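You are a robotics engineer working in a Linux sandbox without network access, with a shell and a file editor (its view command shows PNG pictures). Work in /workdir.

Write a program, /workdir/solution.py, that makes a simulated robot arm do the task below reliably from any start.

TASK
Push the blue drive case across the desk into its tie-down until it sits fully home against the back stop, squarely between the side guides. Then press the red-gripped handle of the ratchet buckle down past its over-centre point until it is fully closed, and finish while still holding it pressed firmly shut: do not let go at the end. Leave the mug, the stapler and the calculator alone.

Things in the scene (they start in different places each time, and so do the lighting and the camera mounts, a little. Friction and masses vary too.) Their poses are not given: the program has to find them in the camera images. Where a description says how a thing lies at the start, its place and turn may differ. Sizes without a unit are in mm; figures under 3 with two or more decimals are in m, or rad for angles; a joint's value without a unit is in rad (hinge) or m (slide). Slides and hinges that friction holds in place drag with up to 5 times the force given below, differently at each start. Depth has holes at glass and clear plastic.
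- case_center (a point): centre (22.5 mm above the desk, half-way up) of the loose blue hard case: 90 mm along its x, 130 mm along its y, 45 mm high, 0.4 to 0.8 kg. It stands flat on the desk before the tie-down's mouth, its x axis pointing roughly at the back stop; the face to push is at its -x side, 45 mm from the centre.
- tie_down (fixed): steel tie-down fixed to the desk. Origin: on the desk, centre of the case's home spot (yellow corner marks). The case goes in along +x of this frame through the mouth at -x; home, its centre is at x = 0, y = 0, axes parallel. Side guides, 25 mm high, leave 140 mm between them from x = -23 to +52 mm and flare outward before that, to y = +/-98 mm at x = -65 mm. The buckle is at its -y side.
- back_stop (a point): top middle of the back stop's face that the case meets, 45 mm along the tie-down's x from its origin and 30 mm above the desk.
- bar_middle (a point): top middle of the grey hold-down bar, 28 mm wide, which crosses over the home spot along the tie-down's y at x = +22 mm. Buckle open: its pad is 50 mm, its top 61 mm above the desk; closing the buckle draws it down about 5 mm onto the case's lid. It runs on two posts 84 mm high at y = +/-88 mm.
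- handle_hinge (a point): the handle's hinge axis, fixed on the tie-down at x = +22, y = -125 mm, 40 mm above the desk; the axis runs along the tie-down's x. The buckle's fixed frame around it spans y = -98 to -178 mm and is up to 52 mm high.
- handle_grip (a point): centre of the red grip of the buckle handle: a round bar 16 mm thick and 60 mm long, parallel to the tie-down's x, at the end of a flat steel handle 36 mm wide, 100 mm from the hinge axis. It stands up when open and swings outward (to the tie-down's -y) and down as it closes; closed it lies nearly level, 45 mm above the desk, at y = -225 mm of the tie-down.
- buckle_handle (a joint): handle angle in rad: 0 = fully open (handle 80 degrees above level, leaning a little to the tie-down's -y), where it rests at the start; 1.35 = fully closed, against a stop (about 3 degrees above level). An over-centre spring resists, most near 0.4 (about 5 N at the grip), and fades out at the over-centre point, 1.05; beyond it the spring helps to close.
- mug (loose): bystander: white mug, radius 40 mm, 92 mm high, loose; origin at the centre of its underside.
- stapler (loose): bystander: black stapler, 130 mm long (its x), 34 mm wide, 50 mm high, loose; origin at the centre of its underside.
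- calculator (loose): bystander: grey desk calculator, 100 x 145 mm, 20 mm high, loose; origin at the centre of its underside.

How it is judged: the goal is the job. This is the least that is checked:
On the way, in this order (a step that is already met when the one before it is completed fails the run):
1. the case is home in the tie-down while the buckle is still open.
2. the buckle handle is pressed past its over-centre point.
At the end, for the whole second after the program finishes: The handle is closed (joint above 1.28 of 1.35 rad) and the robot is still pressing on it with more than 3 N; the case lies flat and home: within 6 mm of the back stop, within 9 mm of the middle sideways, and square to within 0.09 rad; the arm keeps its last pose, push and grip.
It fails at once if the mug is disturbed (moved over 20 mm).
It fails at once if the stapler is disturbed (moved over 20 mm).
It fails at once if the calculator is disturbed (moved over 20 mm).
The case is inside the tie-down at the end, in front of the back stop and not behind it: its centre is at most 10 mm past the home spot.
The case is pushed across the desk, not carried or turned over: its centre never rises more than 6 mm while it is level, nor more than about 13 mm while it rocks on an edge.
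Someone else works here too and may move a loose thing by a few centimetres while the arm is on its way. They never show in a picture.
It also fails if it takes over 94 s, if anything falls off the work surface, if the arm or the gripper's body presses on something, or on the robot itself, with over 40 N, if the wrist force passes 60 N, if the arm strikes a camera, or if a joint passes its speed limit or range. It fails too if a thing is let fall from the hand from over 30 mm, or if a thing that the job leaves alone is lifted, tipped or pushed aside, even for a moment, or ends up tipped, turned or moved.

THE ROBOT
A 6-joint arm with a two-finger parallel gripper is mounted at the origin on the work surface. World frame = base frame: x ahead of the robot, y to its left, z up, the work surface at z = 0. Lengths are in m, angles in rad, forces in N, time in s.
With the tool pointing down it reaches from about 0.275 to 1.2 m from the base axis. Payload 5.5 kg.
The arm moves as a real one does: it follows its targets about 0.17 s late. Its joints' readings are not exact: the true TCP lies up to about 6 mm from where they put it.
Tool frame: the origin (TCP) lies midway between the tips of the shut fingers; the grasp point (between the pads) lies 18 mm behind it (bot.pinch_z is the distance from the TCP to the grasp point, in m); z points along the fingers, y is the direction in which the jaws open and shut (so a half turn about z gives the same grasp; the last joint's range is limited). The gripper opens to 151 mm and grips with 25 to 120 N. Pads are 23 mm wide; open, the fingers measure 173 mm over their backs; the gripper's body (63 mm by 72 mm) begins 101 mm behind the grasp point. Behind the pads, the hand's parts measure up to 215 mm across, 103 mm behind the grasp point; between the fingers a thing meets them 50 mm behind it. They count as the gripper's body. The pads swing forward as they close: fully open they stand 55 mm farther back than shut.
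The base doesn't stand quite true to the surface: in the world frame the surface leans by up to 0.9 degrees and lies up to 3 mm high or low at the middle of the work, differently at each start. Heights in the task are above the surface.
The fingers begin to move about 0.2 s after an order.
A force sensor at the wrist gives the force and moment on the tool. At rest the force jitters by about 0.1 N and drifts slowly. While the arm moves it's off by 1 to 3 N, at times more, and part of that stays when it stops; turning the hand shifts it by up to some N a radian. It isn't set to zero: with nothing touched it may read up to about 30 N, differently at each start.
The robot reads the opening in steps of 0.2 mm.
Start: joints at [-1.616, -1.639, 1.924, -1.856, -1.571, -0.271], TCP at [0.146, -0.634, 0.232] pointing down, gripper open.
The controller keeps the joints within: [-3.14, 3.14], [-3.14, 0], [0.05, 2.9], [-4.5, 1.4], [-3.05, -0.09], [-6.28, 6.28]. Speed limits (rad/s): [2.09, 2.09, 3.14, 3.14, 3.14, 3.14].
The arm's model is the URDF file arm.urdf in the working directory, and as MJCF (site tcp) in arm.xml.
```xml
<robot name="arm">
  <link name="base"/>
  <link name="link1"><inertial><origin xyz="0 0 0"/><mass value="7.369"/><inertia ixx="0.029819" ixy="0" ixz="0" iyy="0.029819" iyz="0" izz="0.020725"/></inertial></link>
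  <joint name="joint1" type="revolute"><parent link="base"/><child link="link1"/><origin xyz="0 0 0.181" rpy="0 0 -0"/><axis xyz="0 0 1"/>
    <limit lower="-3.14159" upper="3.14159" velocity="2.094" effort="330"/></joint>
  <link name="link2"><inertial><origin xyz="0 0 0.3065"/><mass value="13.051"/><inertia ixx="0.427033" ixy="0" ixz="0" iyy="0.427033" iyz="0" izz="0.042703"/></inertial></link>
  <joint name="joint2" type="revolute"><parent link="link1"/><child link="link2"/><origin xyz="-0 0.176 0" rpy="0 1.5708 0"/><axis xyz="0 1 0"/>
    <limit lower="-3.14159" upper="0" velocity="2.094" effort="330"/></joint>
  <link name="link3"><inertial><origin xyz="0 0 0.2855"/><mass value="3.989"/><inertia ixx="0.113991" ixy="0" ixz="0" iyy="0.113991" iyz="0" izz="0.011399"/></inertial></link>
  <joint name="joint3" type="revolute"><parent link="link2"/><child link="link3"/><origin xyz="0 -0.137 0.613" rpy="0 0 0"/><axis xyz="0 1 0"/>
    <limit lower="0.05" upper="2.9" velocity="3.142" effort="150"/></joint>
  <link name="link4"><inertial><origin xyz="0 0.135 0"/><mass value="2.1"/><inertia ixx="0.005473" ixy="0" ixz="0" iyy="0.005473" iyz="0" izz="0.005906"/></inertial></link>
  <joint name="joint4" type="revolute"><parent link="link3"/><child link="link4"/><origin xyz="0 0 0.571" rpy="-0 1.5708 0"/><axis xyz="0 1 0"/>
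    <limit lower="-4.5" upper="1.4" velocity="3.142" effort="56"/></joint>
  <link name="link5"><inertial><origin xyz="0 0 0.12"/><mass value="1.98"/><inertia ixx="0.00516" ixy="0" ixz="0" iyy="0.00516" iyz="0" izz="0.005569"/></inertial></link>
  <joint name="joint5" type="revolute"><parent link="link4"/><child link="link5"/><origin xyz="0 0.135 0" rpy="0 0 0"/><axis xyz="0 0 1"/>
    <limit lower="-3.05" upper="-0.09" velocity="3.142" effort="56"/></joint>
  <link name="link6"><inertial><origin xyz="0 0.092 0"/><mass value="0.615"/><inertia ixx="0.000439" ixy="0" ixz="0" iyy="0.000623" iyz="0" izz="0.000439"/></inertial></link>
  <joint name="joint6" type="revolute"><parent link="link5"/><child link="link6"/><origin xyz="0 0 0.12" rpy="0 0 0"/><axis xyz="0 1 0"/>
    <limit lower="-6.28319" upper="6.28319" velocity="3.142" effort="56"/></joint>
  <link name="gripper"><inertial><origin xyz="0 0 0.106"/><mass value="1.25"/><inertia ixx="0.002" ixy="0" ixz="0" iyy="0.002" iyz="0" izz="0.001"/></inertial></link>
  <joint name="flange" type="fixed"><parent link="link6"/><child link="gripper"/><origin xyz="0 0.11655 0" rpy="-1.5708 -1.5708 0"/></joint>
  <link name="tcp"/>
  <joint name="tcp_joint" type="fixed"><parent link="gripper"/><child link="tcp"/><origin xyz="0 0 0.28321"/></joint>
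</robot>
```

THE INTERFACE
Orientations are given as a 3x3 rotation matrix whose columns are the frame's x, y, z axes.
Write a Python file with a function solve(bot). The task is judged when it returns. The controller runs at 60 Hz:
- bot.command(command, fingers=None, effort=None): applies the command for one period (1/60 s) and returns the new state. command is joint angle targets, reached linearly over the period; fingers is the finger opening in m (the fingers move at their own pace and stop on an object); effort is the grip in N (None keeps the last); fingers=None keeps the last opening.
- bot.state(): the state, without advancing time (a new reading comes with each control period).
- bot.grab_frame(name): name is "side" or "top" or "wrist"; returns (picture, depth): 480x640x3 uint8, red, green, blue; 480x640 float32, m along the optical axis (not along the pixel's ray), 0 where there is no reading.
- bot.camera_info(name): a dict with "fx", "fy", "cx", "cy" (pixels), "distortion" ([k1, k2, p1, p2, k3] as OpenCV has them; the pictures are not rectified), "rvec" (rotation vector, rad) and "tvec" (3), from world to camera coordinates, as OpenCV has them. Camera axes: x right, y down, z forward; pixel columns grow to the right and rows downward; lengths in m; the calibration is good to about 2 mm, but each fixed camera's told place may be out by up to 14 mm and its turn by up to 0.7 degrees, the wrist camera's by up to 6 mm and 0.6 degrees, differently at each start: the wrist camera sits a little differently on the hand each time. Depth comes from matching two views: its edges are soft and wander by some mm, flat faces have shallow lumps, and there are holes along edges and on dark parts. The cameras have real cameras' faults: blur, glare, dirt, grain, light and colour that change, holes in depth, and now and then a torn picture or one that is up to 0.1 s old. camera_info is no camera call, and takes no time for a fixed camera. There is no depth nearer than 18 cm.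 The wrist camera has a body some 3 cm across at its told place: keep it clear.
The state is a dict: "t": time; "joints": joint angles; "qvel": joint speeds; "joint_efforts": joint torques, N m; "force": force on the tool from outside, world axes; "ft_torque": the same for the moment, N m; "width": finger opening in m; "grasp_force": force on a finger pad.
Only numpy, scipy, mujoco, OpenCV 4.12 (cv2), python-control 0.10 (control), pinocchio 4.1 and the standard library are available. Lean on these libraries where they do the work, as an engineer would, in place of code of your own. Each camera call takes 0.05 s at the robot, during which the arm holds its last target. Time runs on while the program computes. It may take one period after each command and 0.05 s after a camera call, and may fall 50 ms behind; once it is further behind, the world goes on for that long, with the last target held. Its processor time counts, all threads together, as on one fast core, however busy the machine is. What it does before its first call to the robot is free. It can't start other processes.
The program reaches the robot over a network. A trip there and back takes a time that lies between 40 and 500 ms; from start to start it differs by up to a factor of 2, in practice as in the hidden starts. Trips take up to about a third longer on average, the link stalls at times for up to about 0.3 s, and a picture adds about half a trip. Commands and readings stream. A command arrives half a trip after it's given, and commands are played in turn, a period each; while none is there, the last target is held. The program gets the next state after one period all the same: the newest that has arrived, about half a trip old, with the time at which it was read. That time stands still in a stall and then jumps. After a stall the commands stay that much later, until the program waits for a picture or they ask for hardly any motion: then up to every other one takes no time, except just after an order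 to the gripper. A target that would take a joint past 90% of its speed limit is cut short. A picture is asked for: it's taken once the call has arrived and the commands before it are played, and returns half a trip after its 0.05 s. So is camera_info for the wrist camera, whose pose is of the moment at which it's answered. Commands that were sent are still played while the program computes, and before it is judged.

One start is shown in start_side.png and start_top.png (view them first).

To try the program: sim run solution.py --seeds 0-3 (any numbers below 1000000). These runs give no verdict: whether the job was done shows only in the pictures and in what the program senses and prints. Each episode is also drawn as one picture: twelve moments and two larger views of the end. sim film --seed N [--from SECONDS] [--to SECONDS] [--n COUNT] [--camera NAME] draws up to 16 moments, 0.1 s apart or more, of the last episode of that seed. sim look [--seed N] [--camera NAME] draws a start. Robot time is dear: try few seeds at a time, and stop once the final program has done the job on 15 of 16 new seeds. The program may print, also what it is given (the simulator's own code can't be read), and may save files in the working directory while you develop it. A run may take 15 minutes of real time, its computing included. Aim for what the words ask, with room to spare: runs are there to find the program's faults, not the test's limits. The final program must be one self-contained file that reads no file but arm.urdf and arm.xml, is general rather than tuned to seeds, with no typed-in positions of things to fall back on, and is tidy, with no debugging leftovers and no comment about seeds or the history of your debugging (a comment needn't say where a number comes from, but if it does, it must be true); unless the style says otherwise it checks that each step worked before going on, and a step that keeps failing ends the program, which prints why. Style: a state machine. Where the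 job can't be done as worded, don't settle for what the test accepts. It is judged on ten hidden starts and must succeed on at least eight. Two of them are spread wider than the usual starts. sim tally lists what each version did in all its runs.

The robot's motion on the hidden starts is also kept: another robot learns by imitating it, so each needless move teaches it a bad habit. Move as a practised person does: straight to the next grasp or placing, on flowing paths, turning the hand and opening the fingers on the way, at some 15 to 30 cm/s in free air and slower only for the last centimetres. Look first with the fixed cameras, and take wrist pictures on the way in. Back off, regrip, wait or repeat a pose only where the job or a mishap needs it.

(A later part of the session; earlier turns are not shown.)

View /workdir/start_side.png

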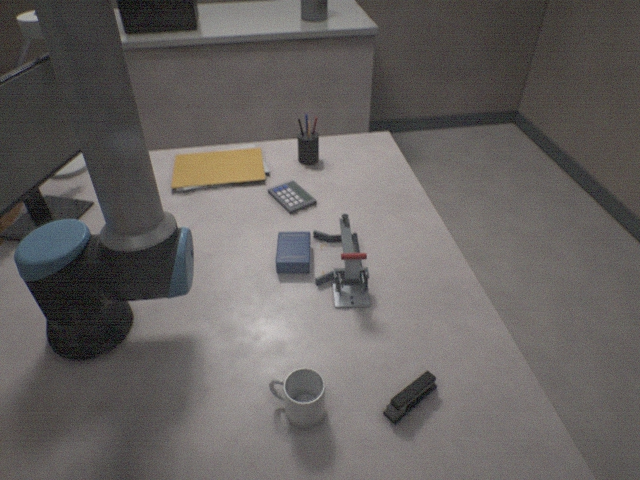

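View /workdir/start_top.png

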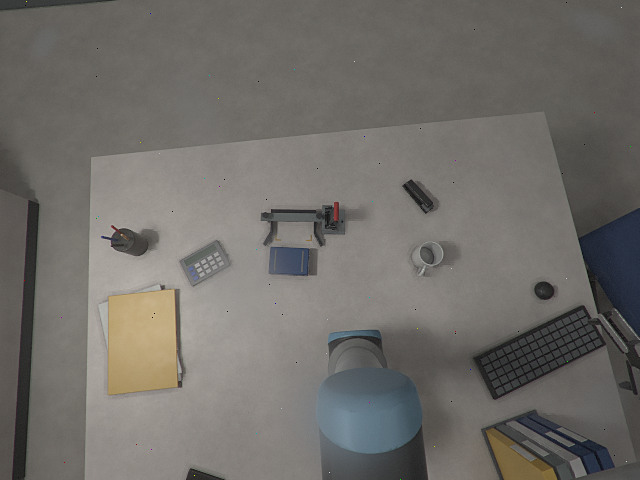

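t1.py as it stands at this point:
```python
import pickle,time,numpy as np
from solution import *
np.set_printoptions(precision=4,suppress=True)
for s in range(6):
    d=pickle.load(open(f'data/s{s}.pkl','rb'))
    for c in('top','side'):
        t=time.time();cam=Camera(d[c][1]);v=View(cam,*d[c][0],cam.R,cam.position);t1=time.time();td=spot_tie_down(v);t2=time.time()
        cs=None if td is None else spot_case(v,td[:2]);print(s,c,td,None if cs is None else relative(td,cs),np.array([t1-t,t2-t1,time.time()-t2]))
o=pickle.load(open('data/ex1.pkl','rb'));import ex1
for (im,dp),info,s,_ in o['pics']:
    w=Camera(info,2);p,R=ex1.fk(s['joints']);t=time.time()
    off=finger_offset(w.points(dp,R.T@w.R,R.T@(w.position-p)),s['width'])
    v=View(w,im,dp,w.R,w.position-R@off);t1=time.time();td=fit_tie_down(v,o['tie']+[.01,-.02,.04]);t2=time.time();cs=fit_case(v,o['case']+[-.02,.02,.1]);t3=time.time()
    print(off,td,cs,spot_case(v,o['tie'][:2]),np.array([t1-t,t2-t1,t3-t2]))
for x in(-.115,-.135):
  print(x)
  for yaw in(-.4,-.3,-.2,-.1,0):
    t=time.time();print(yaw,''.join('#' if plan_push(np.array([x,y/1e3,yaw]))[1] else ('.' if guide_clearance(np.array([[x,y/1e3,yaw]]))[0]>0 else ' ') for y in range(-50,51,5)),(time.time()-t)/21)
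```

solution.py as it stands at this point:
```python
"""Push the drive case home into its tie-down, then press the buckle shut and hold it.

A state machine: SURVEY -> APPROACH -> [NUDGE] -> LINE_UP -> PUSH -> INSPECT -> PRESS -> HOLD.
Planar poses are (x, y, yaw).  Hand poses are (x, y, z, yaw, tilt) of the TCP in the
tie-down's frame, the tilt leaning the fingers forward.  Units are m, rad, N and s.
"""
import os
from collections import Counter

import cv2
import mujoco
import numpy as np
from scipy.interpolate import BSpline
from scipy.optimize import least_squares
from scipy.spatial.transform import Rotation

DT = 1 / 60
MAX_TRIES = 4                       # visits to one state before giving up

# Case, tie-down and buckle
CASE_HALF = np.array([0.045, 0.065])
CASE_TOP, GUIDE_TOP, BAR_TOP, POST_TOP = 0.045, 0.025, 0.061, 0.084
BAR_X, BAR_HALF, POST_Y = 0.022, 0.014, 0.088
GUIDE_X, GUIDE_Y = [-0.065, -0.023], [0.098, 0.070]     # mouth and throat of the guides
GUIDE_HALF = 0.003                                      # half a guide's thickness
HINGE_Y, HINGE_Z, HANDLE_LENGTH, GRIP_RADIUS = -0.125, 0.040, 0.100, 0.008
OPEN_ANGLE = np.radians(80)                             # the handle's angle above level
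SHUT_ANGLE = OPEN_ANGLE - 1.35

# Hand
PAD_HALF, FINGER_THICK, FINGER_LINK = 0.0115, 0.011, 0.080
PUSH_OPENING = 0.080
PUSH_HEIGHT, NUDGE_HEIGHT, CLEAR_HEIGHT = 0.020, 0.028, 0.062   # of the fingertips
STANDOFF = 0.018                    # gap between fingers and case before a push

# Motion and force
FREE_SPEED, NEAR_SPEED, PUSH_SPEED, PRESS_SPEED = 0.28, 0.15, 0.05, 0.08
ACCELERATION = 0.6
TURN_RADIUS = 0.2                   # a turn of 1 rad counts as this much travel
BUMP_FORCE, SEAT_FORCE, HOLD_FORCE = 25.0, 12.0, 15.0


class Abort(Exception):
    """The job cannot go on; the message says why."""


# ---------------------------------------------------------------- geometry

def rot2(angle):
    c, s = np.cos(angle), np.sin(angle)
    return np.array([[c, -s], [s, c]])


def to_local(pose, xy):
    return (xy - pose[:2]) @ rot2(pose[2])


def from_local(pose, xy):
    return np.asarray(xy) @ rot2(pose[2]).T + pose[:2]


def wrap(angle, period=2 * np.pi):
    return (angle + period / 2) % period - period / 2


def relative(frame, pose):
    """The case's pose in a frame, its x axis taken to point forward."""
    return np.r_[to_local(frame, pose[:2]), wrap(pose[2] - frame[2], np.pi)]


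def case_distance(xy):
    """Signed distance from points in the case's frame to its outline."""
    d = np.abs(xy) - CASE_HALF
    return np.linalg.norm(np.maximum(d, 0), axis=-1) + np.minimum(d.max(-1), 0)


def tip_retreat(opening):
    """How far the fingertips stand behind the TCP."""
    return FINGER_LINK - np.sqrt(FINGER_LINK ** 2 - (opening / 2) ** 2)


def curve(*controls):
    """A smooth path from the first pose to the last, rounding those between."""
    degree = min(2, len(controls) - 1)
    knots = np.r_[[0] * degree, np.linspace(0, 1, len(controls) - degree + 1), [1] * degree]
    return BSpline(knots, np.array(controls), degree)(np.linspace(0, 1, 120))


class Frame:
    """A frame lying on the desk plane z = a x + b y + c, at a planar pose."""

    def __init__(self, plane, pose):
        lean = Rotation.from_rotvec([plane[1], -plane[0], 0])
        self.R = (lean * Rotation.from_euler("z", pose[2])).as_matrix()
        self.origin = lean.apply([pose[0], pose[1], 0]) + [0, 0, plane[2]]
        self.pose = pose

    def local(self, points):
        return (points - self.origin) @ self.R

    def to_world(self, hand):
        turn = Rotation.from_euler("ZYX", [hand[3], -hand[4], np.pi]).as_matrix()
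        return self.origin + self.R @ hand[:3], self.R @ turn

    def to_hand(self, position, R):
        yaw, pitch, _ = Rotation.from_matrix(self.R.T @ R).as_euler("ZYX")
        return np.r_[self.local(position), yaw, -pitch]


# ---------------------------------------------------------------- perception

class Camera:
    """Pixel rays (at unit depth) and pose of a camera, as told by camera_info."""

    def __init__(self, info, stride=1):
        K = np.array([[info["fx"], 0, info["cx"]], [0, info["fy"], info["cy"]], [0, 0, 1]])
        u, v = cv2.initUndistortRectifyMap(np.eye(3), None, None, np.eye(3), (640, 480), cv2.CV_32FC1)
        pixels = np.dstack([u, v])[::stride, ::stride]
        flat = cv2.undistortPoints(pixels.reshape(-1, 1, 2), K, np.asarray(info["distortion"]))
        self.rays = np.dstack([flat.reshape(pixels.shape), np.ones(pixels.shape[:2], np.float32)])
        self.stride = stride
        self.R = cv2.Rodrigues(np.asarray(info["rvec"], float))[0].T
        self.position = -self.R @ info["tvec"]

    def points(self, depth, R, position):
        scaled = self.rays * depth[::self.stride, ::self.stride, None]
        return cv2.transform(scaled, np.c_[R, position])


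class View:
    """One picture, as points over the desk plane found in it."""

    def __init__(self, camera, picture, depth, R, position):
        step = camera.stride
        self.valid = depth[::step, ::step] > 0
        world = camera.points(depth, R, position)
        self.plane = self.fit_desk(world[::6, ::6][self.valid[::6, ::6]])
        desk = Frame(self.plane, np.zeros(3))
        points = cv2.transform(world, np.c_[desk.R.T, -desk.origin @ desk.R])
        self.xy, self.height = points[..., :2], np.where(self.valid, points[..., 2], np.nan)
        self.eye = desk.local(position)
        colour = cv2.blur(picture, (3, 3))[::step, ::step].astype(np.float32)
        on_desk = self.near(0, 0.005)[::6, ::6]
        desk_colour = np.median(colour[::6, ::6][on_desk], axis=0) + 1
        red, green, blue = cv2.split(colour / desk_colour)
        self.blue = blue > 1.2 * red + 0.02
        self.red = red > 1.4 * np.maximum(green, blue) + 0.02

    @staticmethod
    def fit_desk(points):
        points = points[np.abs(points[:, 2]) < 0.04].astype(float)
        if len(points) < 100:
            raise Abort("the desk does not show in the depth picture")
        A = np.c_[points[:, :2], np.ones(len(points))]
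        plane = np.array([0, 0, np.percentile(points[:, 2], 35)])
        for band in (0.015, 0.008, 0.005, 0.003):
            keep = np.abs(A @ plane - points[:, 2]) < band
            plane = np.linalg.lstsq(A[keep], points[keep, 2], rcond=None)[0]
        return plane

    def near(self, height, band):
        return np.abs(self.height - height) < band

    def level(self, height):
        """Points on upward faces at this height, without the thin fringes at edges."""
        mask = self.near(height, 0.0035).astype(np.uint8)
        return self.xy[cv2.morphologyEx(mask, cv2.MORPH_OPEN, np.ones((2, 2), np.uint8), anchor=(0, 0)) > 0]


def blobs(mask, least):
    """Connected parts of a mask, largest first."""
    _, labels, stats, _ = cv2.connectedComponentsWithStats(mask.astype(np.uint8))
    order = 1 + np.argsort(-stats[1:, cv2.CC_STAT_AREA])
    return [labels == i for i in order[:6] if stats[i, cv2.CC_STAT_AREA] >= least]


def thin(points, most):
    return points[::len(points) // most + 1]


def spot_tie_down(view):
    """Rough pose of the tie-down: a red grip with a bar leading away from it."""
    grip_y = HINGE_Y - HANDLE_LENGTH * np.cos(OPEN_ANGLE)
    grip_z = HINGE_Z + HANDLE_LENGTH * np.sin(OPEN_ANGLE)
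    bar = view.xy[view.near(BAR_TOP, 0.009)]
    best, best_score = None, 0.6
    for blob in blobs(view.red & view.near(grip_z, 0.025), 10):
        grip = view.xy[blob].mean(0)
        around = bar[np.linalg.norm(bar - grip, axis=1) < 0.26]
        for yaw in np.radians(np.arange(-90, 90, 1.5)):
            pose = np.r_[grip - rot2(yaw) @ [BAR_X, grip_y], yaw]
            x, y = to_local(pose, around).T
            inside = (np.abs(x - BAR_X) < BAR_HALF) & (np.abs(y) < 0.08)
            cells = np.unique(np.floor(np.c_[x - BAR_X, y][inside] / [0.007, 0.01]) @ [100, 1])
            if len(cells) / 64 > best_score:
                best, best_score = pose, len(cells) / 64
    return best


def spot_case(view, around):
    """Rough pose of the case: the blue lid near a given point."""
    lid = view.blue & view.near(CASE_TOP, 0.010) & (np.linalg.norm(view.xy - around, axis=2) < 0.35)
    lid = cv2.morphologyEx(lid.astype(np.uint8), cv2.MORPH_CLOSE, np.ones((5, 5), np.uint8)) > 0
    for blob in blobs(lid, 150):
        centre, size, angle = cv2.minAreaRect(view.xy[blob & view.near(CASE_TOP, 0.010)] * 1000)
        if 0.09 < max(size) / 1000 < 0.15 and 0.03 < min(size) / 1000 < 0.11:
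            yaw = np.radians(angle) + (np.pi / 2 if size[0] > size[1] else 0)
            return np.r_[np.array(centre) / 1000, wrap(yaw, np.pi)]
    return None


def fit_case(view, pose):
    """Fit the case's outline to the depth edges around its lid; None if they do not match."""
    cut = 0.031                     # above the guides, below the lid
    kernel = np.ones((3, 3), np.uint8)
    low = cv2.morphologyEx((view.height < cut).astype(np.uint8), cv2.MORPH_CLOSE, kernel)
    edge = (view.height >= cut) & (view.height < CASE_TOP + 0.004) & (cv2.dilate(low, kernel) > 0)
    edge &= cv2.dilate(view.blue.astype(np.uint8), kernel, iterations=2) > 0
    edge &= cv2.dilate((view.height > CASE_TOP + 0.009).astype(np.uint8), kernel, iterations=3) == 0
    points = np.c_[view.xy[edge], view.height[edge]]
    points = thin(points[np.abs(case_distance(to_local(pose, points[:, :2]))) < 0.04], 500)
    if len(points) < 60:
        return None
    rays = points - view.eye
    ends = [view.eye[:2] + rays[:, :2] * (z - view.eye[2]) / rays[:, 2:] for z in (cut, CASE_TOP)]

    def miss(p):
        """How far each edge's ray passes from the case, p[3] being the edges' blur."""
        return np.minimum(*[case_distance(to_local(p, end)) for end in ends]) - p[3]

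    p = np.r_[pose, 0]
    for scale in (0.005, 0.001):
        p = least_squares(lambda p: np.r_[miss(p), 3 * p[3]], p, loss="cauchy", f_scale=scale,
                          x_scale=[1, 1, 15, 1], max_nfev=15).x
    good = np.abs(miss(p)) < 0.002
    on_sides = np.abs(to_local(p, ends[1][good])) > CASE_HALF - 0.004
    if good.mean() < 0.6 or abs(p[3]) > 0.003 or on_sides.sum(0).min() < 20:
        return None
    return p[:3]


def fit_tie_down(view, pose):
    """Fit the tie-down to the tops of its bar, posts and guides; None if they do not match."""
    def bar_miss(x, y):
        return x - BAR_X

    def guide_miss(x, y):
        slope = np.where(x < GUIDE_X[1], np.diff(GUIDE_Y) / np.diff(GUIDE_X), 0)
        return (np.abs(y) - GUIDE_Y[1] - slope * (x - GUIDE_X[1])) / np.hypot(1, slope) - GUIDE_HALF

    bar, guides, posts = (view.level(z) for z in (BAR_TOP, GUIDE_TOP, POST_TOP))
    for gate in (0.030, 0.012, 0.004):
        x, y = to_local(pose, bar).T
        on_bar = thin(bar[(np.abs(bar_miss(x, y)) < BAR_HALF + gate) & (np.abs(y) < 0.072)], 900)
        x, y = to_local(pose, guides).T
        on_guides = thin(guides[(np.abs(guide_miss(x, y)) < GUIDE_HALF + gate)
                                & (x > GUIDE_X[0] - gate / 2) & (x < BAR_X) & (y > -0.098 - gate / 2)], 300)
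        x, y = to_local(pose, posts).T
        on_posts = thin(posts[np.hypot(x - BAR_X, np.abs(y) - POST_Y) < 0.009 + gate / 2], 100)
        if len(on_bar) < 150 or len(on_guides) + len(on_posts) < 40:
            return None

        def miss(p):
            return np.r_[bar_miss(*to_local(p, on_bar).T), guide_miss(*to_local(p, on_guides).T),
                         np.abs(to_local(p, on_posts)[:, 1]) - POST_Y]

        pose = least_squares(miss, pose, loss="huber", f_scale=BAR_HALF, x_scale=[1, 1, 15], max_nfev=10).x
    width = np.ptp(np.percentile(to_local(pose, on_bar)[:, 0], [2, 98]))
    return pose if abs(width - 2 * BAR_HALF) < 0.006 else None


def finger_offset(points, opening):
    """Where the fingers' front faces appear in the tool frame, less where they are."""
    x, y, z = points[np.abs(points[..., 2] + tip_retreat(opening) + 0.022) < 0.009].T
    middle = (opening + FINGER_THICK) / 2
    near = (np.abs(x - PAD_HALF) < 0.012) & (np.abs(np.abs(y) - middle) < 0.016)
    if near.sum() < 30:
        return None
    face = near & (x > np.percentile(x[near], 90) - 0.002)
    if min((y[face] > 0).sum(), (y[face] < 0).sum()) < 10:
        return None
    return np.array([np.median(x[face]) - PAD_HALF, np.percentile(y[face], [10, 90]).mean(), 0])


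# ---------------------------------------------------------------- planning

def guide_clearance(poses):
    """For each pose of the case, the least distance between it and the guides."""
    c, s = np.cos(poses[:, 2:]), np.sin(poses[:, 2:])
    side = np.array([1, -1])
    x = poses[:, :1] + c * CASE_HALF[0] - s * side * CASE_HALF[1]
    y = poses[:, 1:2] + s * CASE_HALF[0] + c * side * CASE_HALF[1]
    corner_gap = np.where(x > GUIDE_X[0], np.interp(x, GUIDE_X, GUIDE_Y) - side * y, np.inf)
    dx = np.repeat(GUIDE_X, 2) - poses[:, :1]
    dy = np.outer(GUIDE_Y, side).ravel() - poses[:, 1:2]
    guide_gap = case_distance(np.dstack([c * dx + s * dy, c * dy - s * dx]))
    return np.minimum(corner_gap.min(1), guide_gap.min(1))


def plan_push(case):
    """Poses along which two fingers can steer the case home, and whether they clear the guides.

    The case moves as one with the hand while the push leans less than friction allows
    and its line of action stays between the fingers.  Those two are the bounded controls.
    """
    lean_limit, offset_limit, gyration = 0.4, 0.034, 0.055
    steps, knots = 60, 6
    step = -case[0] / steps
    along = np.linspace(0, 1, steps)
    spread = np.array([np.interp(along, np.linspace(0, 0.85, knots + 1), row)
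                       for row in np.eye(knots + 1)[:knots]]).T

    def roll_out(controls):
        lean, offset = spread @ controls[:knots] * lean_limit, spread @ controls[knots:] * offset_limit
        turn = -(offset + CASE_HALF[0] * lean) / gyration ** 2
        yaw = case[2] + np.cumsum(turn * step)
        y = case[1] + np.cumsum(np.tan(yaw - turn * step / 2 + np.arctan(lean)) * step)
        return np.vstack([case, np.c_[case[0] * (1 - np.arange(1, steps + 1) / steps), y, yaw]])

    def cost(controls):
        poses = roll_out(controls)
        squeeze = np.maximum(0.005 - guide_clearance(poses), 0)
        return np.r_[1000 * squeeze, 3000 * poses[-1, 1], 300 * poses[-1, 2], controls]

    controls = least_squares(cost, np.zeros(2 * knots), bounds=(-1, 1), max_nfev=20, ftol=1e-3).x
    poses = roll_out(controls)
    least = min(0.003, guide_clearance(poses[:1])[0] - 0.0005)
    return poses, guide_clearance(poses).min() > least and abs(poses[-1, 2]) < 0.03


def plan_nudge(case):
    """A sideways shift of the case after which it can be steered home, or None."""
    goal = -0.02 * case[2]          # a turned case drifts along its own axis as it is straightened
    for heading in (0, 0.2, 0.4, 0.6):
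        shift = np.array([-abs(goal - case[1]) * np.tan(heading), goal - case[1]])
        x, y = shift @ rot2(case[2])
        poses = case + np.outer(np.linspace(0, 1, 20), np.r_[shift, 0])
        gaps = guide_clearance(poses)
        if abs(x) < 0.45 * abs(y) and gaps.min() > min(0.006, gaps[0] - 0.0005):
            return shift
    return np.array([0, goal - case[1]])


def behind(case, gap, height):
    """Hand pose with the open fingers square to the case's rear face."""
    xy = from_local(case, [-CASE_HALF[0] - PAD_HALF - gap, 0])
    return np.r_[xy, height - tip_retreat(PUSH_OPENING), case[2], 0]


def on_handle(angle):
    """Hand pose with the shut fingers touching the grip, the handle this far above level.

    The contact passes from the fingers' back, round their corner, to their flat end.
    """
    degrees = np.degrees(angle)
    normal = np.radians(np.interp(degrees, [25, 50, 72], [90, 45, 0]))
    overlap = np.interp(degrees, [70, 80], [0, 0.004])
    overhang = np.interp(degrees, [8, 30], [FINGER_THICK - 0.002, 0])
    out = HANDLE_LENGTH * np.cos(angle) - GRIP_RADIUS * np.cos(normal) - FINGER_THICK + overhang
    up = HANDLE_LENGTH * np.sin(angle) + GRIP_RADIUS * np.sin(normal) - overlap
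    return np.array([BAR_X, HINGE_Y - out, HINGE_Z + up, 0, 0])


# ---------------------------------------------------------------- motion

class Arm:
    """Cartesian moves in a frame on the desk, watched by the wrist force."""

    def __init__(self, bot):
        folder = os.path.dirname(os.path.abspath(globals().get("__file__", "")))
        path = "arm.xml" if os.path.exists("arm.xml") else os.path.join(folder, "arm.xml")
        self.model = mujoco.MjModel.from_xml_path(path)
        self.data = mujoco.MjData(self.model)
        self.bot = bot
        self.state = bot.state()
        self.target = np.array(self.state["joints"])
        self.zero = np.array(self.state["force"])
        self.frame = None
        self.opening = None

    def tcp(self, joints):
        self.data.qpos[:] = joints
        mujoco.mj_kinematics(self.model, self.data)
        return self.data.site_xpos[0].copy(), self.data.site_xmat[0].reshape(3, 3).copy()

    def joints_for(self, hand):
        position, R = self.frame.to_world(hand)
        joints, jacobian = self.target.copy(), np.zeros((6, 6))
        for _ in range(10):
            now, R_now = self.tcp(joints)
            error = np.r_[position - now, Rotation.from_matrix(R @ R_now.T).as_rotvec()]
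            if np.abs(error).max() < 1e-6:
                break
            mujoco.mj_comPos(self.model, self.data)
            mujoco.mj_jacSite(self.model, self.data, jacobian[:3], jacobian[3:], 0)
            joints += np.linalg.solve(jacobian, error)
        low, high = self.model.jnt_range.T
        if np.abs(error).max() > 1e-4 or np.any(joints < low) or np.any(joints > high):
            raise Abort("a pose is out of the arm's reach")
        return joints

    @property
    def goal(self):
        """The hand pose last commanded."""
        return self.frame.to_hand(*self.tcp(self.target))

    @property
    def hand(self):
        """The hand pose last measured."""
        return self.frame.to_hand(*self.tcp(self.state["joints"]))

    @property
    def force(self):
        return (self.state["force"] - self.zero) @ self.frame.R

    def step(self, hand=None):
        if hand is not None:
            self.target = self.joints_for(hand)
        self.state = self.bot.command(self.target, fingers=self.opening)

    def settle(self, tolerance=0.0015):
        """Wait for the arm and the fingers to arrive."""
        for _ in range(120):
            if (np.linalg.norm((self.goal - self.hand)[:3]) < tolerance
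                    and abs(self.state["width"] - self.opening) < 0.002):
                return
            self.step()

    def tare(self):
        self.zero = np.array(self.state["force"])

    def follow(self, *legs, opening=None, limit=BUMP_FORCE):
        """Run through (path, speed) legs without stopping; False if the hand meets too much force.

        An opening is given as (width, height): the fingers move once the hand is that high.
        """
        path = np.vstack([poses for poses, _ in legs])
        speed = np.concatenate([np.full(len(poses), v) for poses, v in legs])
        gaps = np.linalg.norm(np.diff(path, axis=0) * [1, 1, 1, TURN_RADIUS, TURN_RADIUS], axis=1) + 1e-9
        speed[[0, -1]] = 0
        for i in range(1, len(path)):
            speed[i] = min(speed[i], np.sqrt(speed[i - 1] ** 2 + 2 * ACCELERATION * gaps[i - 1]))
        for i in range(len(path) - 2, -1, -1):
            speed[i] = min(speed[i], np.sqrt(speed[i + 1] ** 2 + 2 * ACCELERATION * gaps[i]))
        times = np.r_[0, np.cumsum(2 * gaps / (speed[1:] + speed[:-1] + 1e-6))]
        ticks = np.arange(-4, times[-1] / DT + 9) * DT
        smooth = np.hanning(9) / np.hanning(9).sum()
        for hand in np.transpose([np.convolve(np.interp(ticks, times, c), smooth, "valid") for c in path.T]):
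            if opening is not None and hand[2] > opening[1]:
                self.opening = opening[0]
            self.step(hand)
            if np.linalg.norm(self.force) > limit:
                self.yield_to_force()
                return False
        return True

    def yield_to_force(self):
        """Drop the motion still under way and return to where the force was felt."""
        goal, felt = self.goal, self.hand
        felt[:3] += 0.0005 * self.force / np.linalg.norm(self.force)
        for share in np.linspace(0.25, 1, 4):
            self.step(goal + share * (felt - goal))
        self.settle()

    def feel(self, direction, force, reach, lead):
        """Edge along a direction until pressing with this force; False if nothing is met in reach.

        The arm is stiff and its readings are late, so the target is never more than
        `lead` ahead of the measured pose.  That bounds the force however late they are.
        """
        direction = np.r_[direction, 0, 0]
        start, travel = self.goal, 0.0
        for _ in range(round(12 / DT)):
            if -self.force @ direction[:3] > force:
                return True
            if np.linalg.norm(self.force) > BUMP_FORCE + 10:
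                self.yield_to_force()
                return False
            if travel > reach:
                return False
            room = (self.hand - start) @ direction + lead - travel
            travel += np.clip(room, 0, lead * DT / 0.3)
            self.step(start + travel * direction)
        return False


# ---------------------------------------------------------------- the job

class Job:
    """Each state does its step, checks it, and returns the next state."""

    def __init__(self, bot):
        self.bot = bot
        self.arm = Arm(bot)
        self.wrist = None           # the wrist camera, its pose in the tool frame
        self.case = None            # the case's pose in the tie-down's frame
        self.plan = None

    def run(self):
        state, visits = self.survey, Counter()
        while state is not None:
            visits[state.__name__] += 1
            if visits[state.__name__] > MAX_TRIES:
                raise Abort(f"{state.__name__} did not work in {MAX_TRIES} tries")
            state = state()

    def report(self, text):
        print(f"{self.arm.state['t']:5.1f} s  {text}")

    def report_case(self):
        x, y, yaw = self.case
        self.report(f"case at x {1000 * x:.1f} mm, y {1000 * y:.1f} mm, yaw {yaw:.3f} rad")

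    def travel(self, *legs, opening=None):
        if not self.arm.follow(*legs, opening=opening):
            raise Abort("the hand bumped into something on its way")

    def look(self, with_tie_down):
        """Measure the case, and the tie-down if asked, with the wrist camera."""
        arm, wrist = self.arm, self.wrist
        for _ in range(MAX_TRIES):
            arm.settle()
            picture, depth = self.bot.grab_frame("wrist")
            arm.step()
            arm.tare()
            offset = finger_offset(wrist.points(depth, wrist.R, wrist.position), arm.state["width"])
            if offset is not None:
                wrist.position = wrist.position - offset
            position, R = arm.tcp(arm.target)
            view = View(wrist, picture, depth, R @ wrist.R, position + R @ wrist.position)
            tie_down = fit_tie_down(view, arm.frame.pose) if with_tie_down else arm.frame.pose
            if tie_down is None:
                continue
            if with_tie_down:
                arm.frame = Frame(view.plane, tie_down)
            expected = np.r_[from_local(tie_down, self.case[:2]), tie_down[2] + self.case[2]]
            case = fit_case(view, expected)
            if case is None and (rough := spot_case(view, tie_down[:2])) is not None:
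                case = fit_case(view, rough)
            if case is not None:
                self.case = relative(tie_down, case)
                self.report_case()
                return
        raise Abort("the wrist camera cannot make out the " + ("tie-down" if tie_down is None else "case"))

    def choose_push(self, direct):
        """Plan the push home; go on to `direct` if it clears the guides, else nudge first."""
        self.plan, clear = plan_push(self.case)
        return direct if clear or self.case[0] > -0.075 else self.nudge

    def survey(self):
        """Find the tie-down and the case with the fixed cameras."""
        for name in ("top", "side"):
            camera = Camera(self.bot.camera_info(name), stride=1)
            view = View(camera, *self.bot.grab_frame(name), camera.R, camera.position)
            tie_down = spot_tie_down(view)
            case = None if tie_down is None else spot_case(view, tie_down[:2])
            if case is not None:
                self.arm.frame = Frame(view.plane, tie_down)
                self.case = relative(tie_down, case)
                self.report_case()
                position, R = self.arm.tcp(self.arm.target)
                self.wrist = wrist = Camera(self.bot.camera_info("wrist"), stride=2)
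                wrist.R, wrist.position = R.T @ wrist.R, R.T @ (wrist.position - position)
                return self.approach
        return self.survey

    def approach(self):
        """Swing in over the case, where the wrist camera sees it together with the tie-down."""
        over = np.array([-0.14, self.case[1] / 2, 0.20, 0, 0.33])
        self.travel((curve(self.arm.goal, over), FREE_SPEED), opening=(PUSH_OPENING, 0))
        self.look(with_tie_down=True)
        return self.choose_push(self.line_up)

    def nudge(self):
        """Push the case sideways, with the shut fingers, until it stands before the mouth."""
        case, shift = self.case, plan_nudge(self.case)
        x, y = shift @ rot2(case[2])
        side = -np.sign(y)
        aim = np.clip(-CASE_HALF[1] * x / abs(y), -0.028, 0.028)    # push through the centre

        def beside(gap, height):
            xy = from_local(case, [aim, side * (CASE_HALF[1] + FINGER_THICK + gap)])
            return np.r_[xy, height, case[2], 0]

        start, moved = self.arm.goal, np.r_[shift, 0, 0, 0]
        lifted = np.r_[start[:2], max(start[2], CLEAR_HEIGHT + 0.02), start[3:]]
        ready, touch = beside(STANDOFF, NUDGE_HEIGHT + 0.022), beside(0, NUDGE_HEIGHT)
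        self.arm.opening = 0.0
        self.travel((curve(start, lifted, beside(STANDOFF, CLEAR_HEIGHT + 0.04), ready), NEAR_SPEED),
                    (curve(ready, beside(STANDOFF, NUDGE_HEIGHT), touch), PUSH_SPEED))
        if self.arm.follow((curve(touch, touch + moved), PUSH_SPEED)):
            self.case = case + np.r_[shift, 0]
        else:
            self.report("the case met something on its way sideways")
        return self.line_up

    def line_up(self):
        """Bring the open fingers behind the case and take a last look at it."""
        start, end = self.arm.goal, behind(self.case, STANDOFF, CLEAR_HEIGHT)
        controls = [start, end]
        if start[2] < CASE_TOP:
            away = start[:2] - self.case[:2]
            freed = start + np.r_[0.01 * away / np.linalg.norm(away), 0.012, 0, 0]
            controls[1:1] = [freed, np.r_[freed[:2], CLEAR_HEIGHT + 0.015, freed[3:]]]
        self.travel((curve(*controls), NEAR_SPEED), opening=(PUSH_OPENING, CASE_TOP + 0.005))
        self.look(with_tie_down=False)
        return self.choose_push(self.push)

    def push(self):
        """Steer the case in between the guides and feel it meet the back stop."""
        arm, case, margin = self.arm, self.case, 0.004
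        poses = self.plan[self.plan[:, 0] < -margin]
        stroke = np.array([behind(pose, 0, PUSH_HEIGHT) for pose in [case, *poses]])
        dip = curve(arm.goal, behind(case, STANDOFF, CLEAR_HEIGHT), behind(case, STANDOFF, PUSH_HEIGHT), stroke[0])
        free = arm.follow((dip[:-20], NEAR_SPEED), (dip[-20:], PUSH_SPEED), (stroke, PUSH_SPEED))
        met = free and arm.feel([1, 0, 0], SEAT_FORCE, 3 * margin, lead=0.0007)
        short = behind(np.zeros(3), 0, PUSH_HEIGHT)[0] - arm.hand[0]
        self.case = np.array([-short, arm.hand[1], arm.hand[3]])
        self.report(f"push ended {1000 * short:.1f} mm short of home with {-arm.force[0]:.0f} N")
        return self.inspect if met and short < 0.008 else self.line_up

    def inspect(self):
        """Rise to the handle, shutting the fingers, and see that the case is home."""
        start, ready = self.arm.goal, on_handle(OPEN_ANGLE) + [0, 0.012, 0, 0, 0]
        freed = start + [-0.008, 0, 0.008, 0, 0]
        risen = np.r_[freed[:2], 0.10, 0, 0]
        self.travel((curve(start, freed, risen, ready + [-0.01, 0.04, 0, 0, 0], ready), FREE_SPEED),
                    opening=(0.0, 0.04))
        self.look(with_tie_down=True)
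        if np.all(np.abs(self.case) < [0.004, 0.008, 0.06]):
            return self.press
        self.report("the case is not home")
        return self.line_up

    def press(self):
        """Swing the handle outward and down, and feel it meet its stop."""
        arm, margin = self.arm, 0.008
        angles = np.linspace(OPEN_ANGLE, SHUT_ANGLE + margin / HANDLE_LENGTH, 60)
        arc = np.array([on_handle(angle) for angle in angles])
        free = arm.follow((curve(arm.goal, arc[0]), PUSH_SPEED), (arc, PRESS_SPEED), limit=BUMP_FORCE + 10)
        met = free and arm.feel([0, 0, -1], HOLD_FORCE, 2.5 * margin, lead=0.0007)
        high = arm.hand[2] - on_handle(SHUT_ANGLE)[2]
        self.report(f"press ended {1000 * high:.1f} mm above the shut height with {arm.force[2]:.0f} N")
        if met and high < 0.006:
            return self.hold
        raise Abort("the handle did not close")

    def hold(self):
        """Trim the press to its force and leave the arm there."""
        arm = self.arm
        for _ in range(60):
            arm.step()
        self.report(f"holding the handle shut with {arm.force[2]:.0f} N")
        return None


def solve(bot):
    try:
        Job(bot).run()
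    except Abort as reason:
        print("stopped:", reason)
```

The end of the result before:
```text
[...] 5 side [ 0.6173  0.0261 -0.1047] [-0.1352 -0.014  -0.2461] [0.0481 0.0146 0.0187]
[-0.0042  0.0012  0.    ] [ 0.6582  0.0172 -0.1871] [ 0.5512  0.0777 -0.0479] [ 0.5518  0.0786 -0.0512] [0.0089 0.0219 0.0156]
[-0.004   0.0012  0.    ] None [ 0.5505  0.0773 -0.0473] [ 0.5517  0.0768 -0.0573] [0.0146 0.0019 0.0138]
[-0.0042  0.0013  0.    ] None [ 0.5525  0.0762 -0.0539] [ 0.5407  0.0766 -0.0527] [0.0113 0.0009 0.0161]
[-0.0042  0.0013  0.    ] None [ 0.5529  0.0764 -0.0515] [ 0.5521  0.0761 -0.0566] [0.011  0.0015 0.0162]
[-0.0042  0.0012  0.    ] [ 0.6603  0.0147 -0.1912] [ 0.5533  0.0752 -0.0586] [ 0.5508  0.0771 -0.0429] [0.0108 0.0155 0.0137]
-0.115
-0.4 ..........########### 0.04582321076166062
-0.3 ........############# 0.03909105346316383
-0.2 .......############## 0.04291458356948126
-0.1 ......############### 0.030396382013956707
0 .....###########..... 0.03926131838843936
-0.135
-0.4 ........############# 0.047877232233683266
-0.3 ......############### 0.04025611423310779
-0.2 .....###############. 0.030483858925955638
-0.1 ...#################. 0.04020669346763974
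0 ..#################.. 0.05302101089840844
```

```bash
cd /workdir; python - <<'E'
s=open('solution.py').read()
old=s[s.index("            if len(cells) / 64 > best_score:"):s.index("def spot_case")]
new='''            if len(cells) / 64 > best_score:
                best, best_score = (grip, around[inside].mean(0)), len(cells) / 64
    if best is None:
        return None
    grip, middle = best
    yaw = np.arctan2(grip[0] - middle[0], middle[1] - grip[1])
    return np.r_[grip - rot2(yaw) @ [BAR_X, grip_y], yaw]


'''
open('solution.py','w').write(s.replace(old,new))
E
cat > wrap.txt <<'E'


_solve = solve
def solve(bot):
    import pickle
    rec = {'log': [], 'pics': [], 'info': {}}
    holder = {}
    class B:
        pinch_z = bot.pinch_z
        def state(s): return bot.state()
        def command(s, q, fingers=None, effort=None):
            st = bot.command(q, fingers=fingers, effort=effort)
            a = holder['job'].arm
            rec['log'].append((np.array(q), st, a.frame, a.zero)); return st
        def camera_info(s, n):
            rec['info'][n] = bot.camera_info(n); return rec['info'][n]
        def grab_frame(s, n):
            f = bot.grab_frame(n); rec['pics'].append((n, f, bot.state(), holder['job'].arm.target.copy(), holder['job'].arm.frame, holder['job'].case)); return f
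    job = holder['job'] = Job(B())
    try:
        job.run()
    except Abort as r:
        print('stopped:', r)
    finally:
        pk = lambda f: None if f is None else (f.R, f.origin, f.pose)
        rec['log'] = [(q, s, pk(f), z) for q, s, f, z in rec['log']]
        rec['pics'] = [(n, f, s, q, pk(fr), c) for n, f, s, q, fr, c in rec['pics']]
        h = int(abs(rec['info']['top']['tvec'][0]) * 1e6)
        pickle.dump(rec, open('data/r_%d.pkl' % h, 'wb')); print('rec', h, 'cam', (job.wrist.position * 1e3).round(1))
E
cat > dev.sh <<'E'
cat solution.py wrap.txt > dev.py; sim run dev.py --seeds $1
E
cat > plot.py <<'E'
import sys,pickle,numpy as np,ex1
import matplotlib; matplotlib.use('Agg'); import matplotlib.pyplot as plt
ids=sys.argv[1:];f,a=plt.subplots(2*len(ids),1,figsize=(18,5.5*len(ids)))
for k,h in enumerate(ids):
    L=pickle.load(open(f'data/r_{h}.pkl','rb'))['log'];t=np.array([l[1]['t'] for l in L]);R,o,_=L[-1][2]
    F=np.array([(l[1]['force']-l[3])@R for l in L]);P=np.array([(ex1.fk(l[1]['joints'])[0]-o)@R for l in L])
    a[2*k].plot(t,F);a[2*k].grid();a[2*k].set_title(h);a[2*k+1].plot(t,P*1e3);a[2*k+1].set_ylim(-250,220);a[2*k+1].grid()
plt.tight_layout();plt.savefig('c.png',dpi=90)
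E
python t1.py | head -12; sh dev.sh 0-1
```

```text
0 top [ 0.6646  0.013  -0.2232] [-0.1155  0.0375  0.1558] [0.0599 0.0136 0.0225]
0 side [ 0.6494  0.0115 -0.2033] [-0.1162  0.0431  0.1468] [0.0509 0.0132 0.0171]
1 top [0.5594 0.0533 0.1876] [-0.1276 -0.0081 -0.0684] [0.0484 0.0207 0.0143]
1 side [0.5693 0.0251 0.1666] [-0.1258 -0.007  -0.0555] [0.0389 0.0108 0.0129]
2 top [ 0.5798  0.1481 -0.1615] [-0.1203  0.0219 -0.274 ] [0.0492 0.0127 0.0183]
2 side [ 0.5802  0.1522 -0.1576] [-0.1216  0.0198 -0.2724] [0.0459 0.0127 0.014 ]
3 top [ 0.5754 -0.0703  0.0105] [-0.1335 -0.0114 -0.1791] [0.0444 0.0113 0.0167]
3 side [ 0.5805 -0.0622  0.0276] [-0.1331 -0.0041 -0.2166] [0.0512 0.0118 0.0151]
4 top [ 0.6347  0.0669 -0.1863] [-0.1214 -0.0138 -0.1843] [0.0516 0.0217 0.018 ]
4 side [ 0.6339  0.0614 -0.1543] [-0.1205 -0.0127 -0.1926] [0.0554 0.0104 0.0136]
5 top [ 0.6201  0.0283 -0.1235] [-0.1328 -0.0167 -0.2499] [0.0453 0.0108 0.0141]
5 side [ 0.6147  0.0259 -0.087 ] [-0.1329 -0.0112 -0.2638] [0.0519 0.0129 0.0156]
seed 0: ran (30.34 s, 0.05 s of it while the program computed)
  peaks (forces smoothed over 0.04 s; joint_speed as a share of its limit): {'wrist_N': 17.47, 'joint_speed': 0.33}
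  printed:
      0.0 s  case at x -115.5 mm, y 37.5 mm, yaw 0.156 rad
      4.4 s  case at x -116.5 mm, y 39.2 mm, yaw 0.139 rad
      9.7 s  case at x -114.9 mm, y -1.2 mm, yaw 0.145 rad
     18.0 s  push ended -0.4 mm short of home with 12 N
     19.9 s  case at x -0.8 mm, y 4.0 mm, yaw 0.000 rad
     27.9 s  press ended -1.1 mm above the shut height with 15 N
     28.9 s  holding the handle shut with 15 N
    rec 69283 cam [  93.1   -4.6 -222.8]
seed 1: ran (24.03 s, 0.06 s of it while the program computed)
  peaks (forces smoothed over 0.04 s; joint_speed as a share of its limit): {'wrist_N': 18.32, 'joint_speed': 0.32}
  printed:
      0.0 s  case at x -127.6 mm, y -8.1 mm, yaw -0.068 rad
      4.2 s  case at x -127.9 mm, y -9.2 mm, yaw -0.052 rad
      6.0 s  case at x -127.2 mm, y -9.9 mm, yaw -0.054 rad
     12.7 s  push ended -0.3 mm short of home with 12 N
     14.5 s  case at x -0.9 mm, y 2.6 mm, yaw -0.001 rad
     21.6 s  press ended -0.2 mm above the shut height with 15 N
     22.6 s  holding the handle shut with 15 N
    rec 99613 cam [  92.6    0.4 -222.8]
seed 0 drawn, picture: /workdir/pics/film_9_0.png
seed 1 drawn, picture: /workdir/pics/film_9_1.png
2 run
```

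```bash
cd /workdir; python plot.py 69283 99613
```

View /workdir/c.png

View /workdir/pics/film_9_0.png

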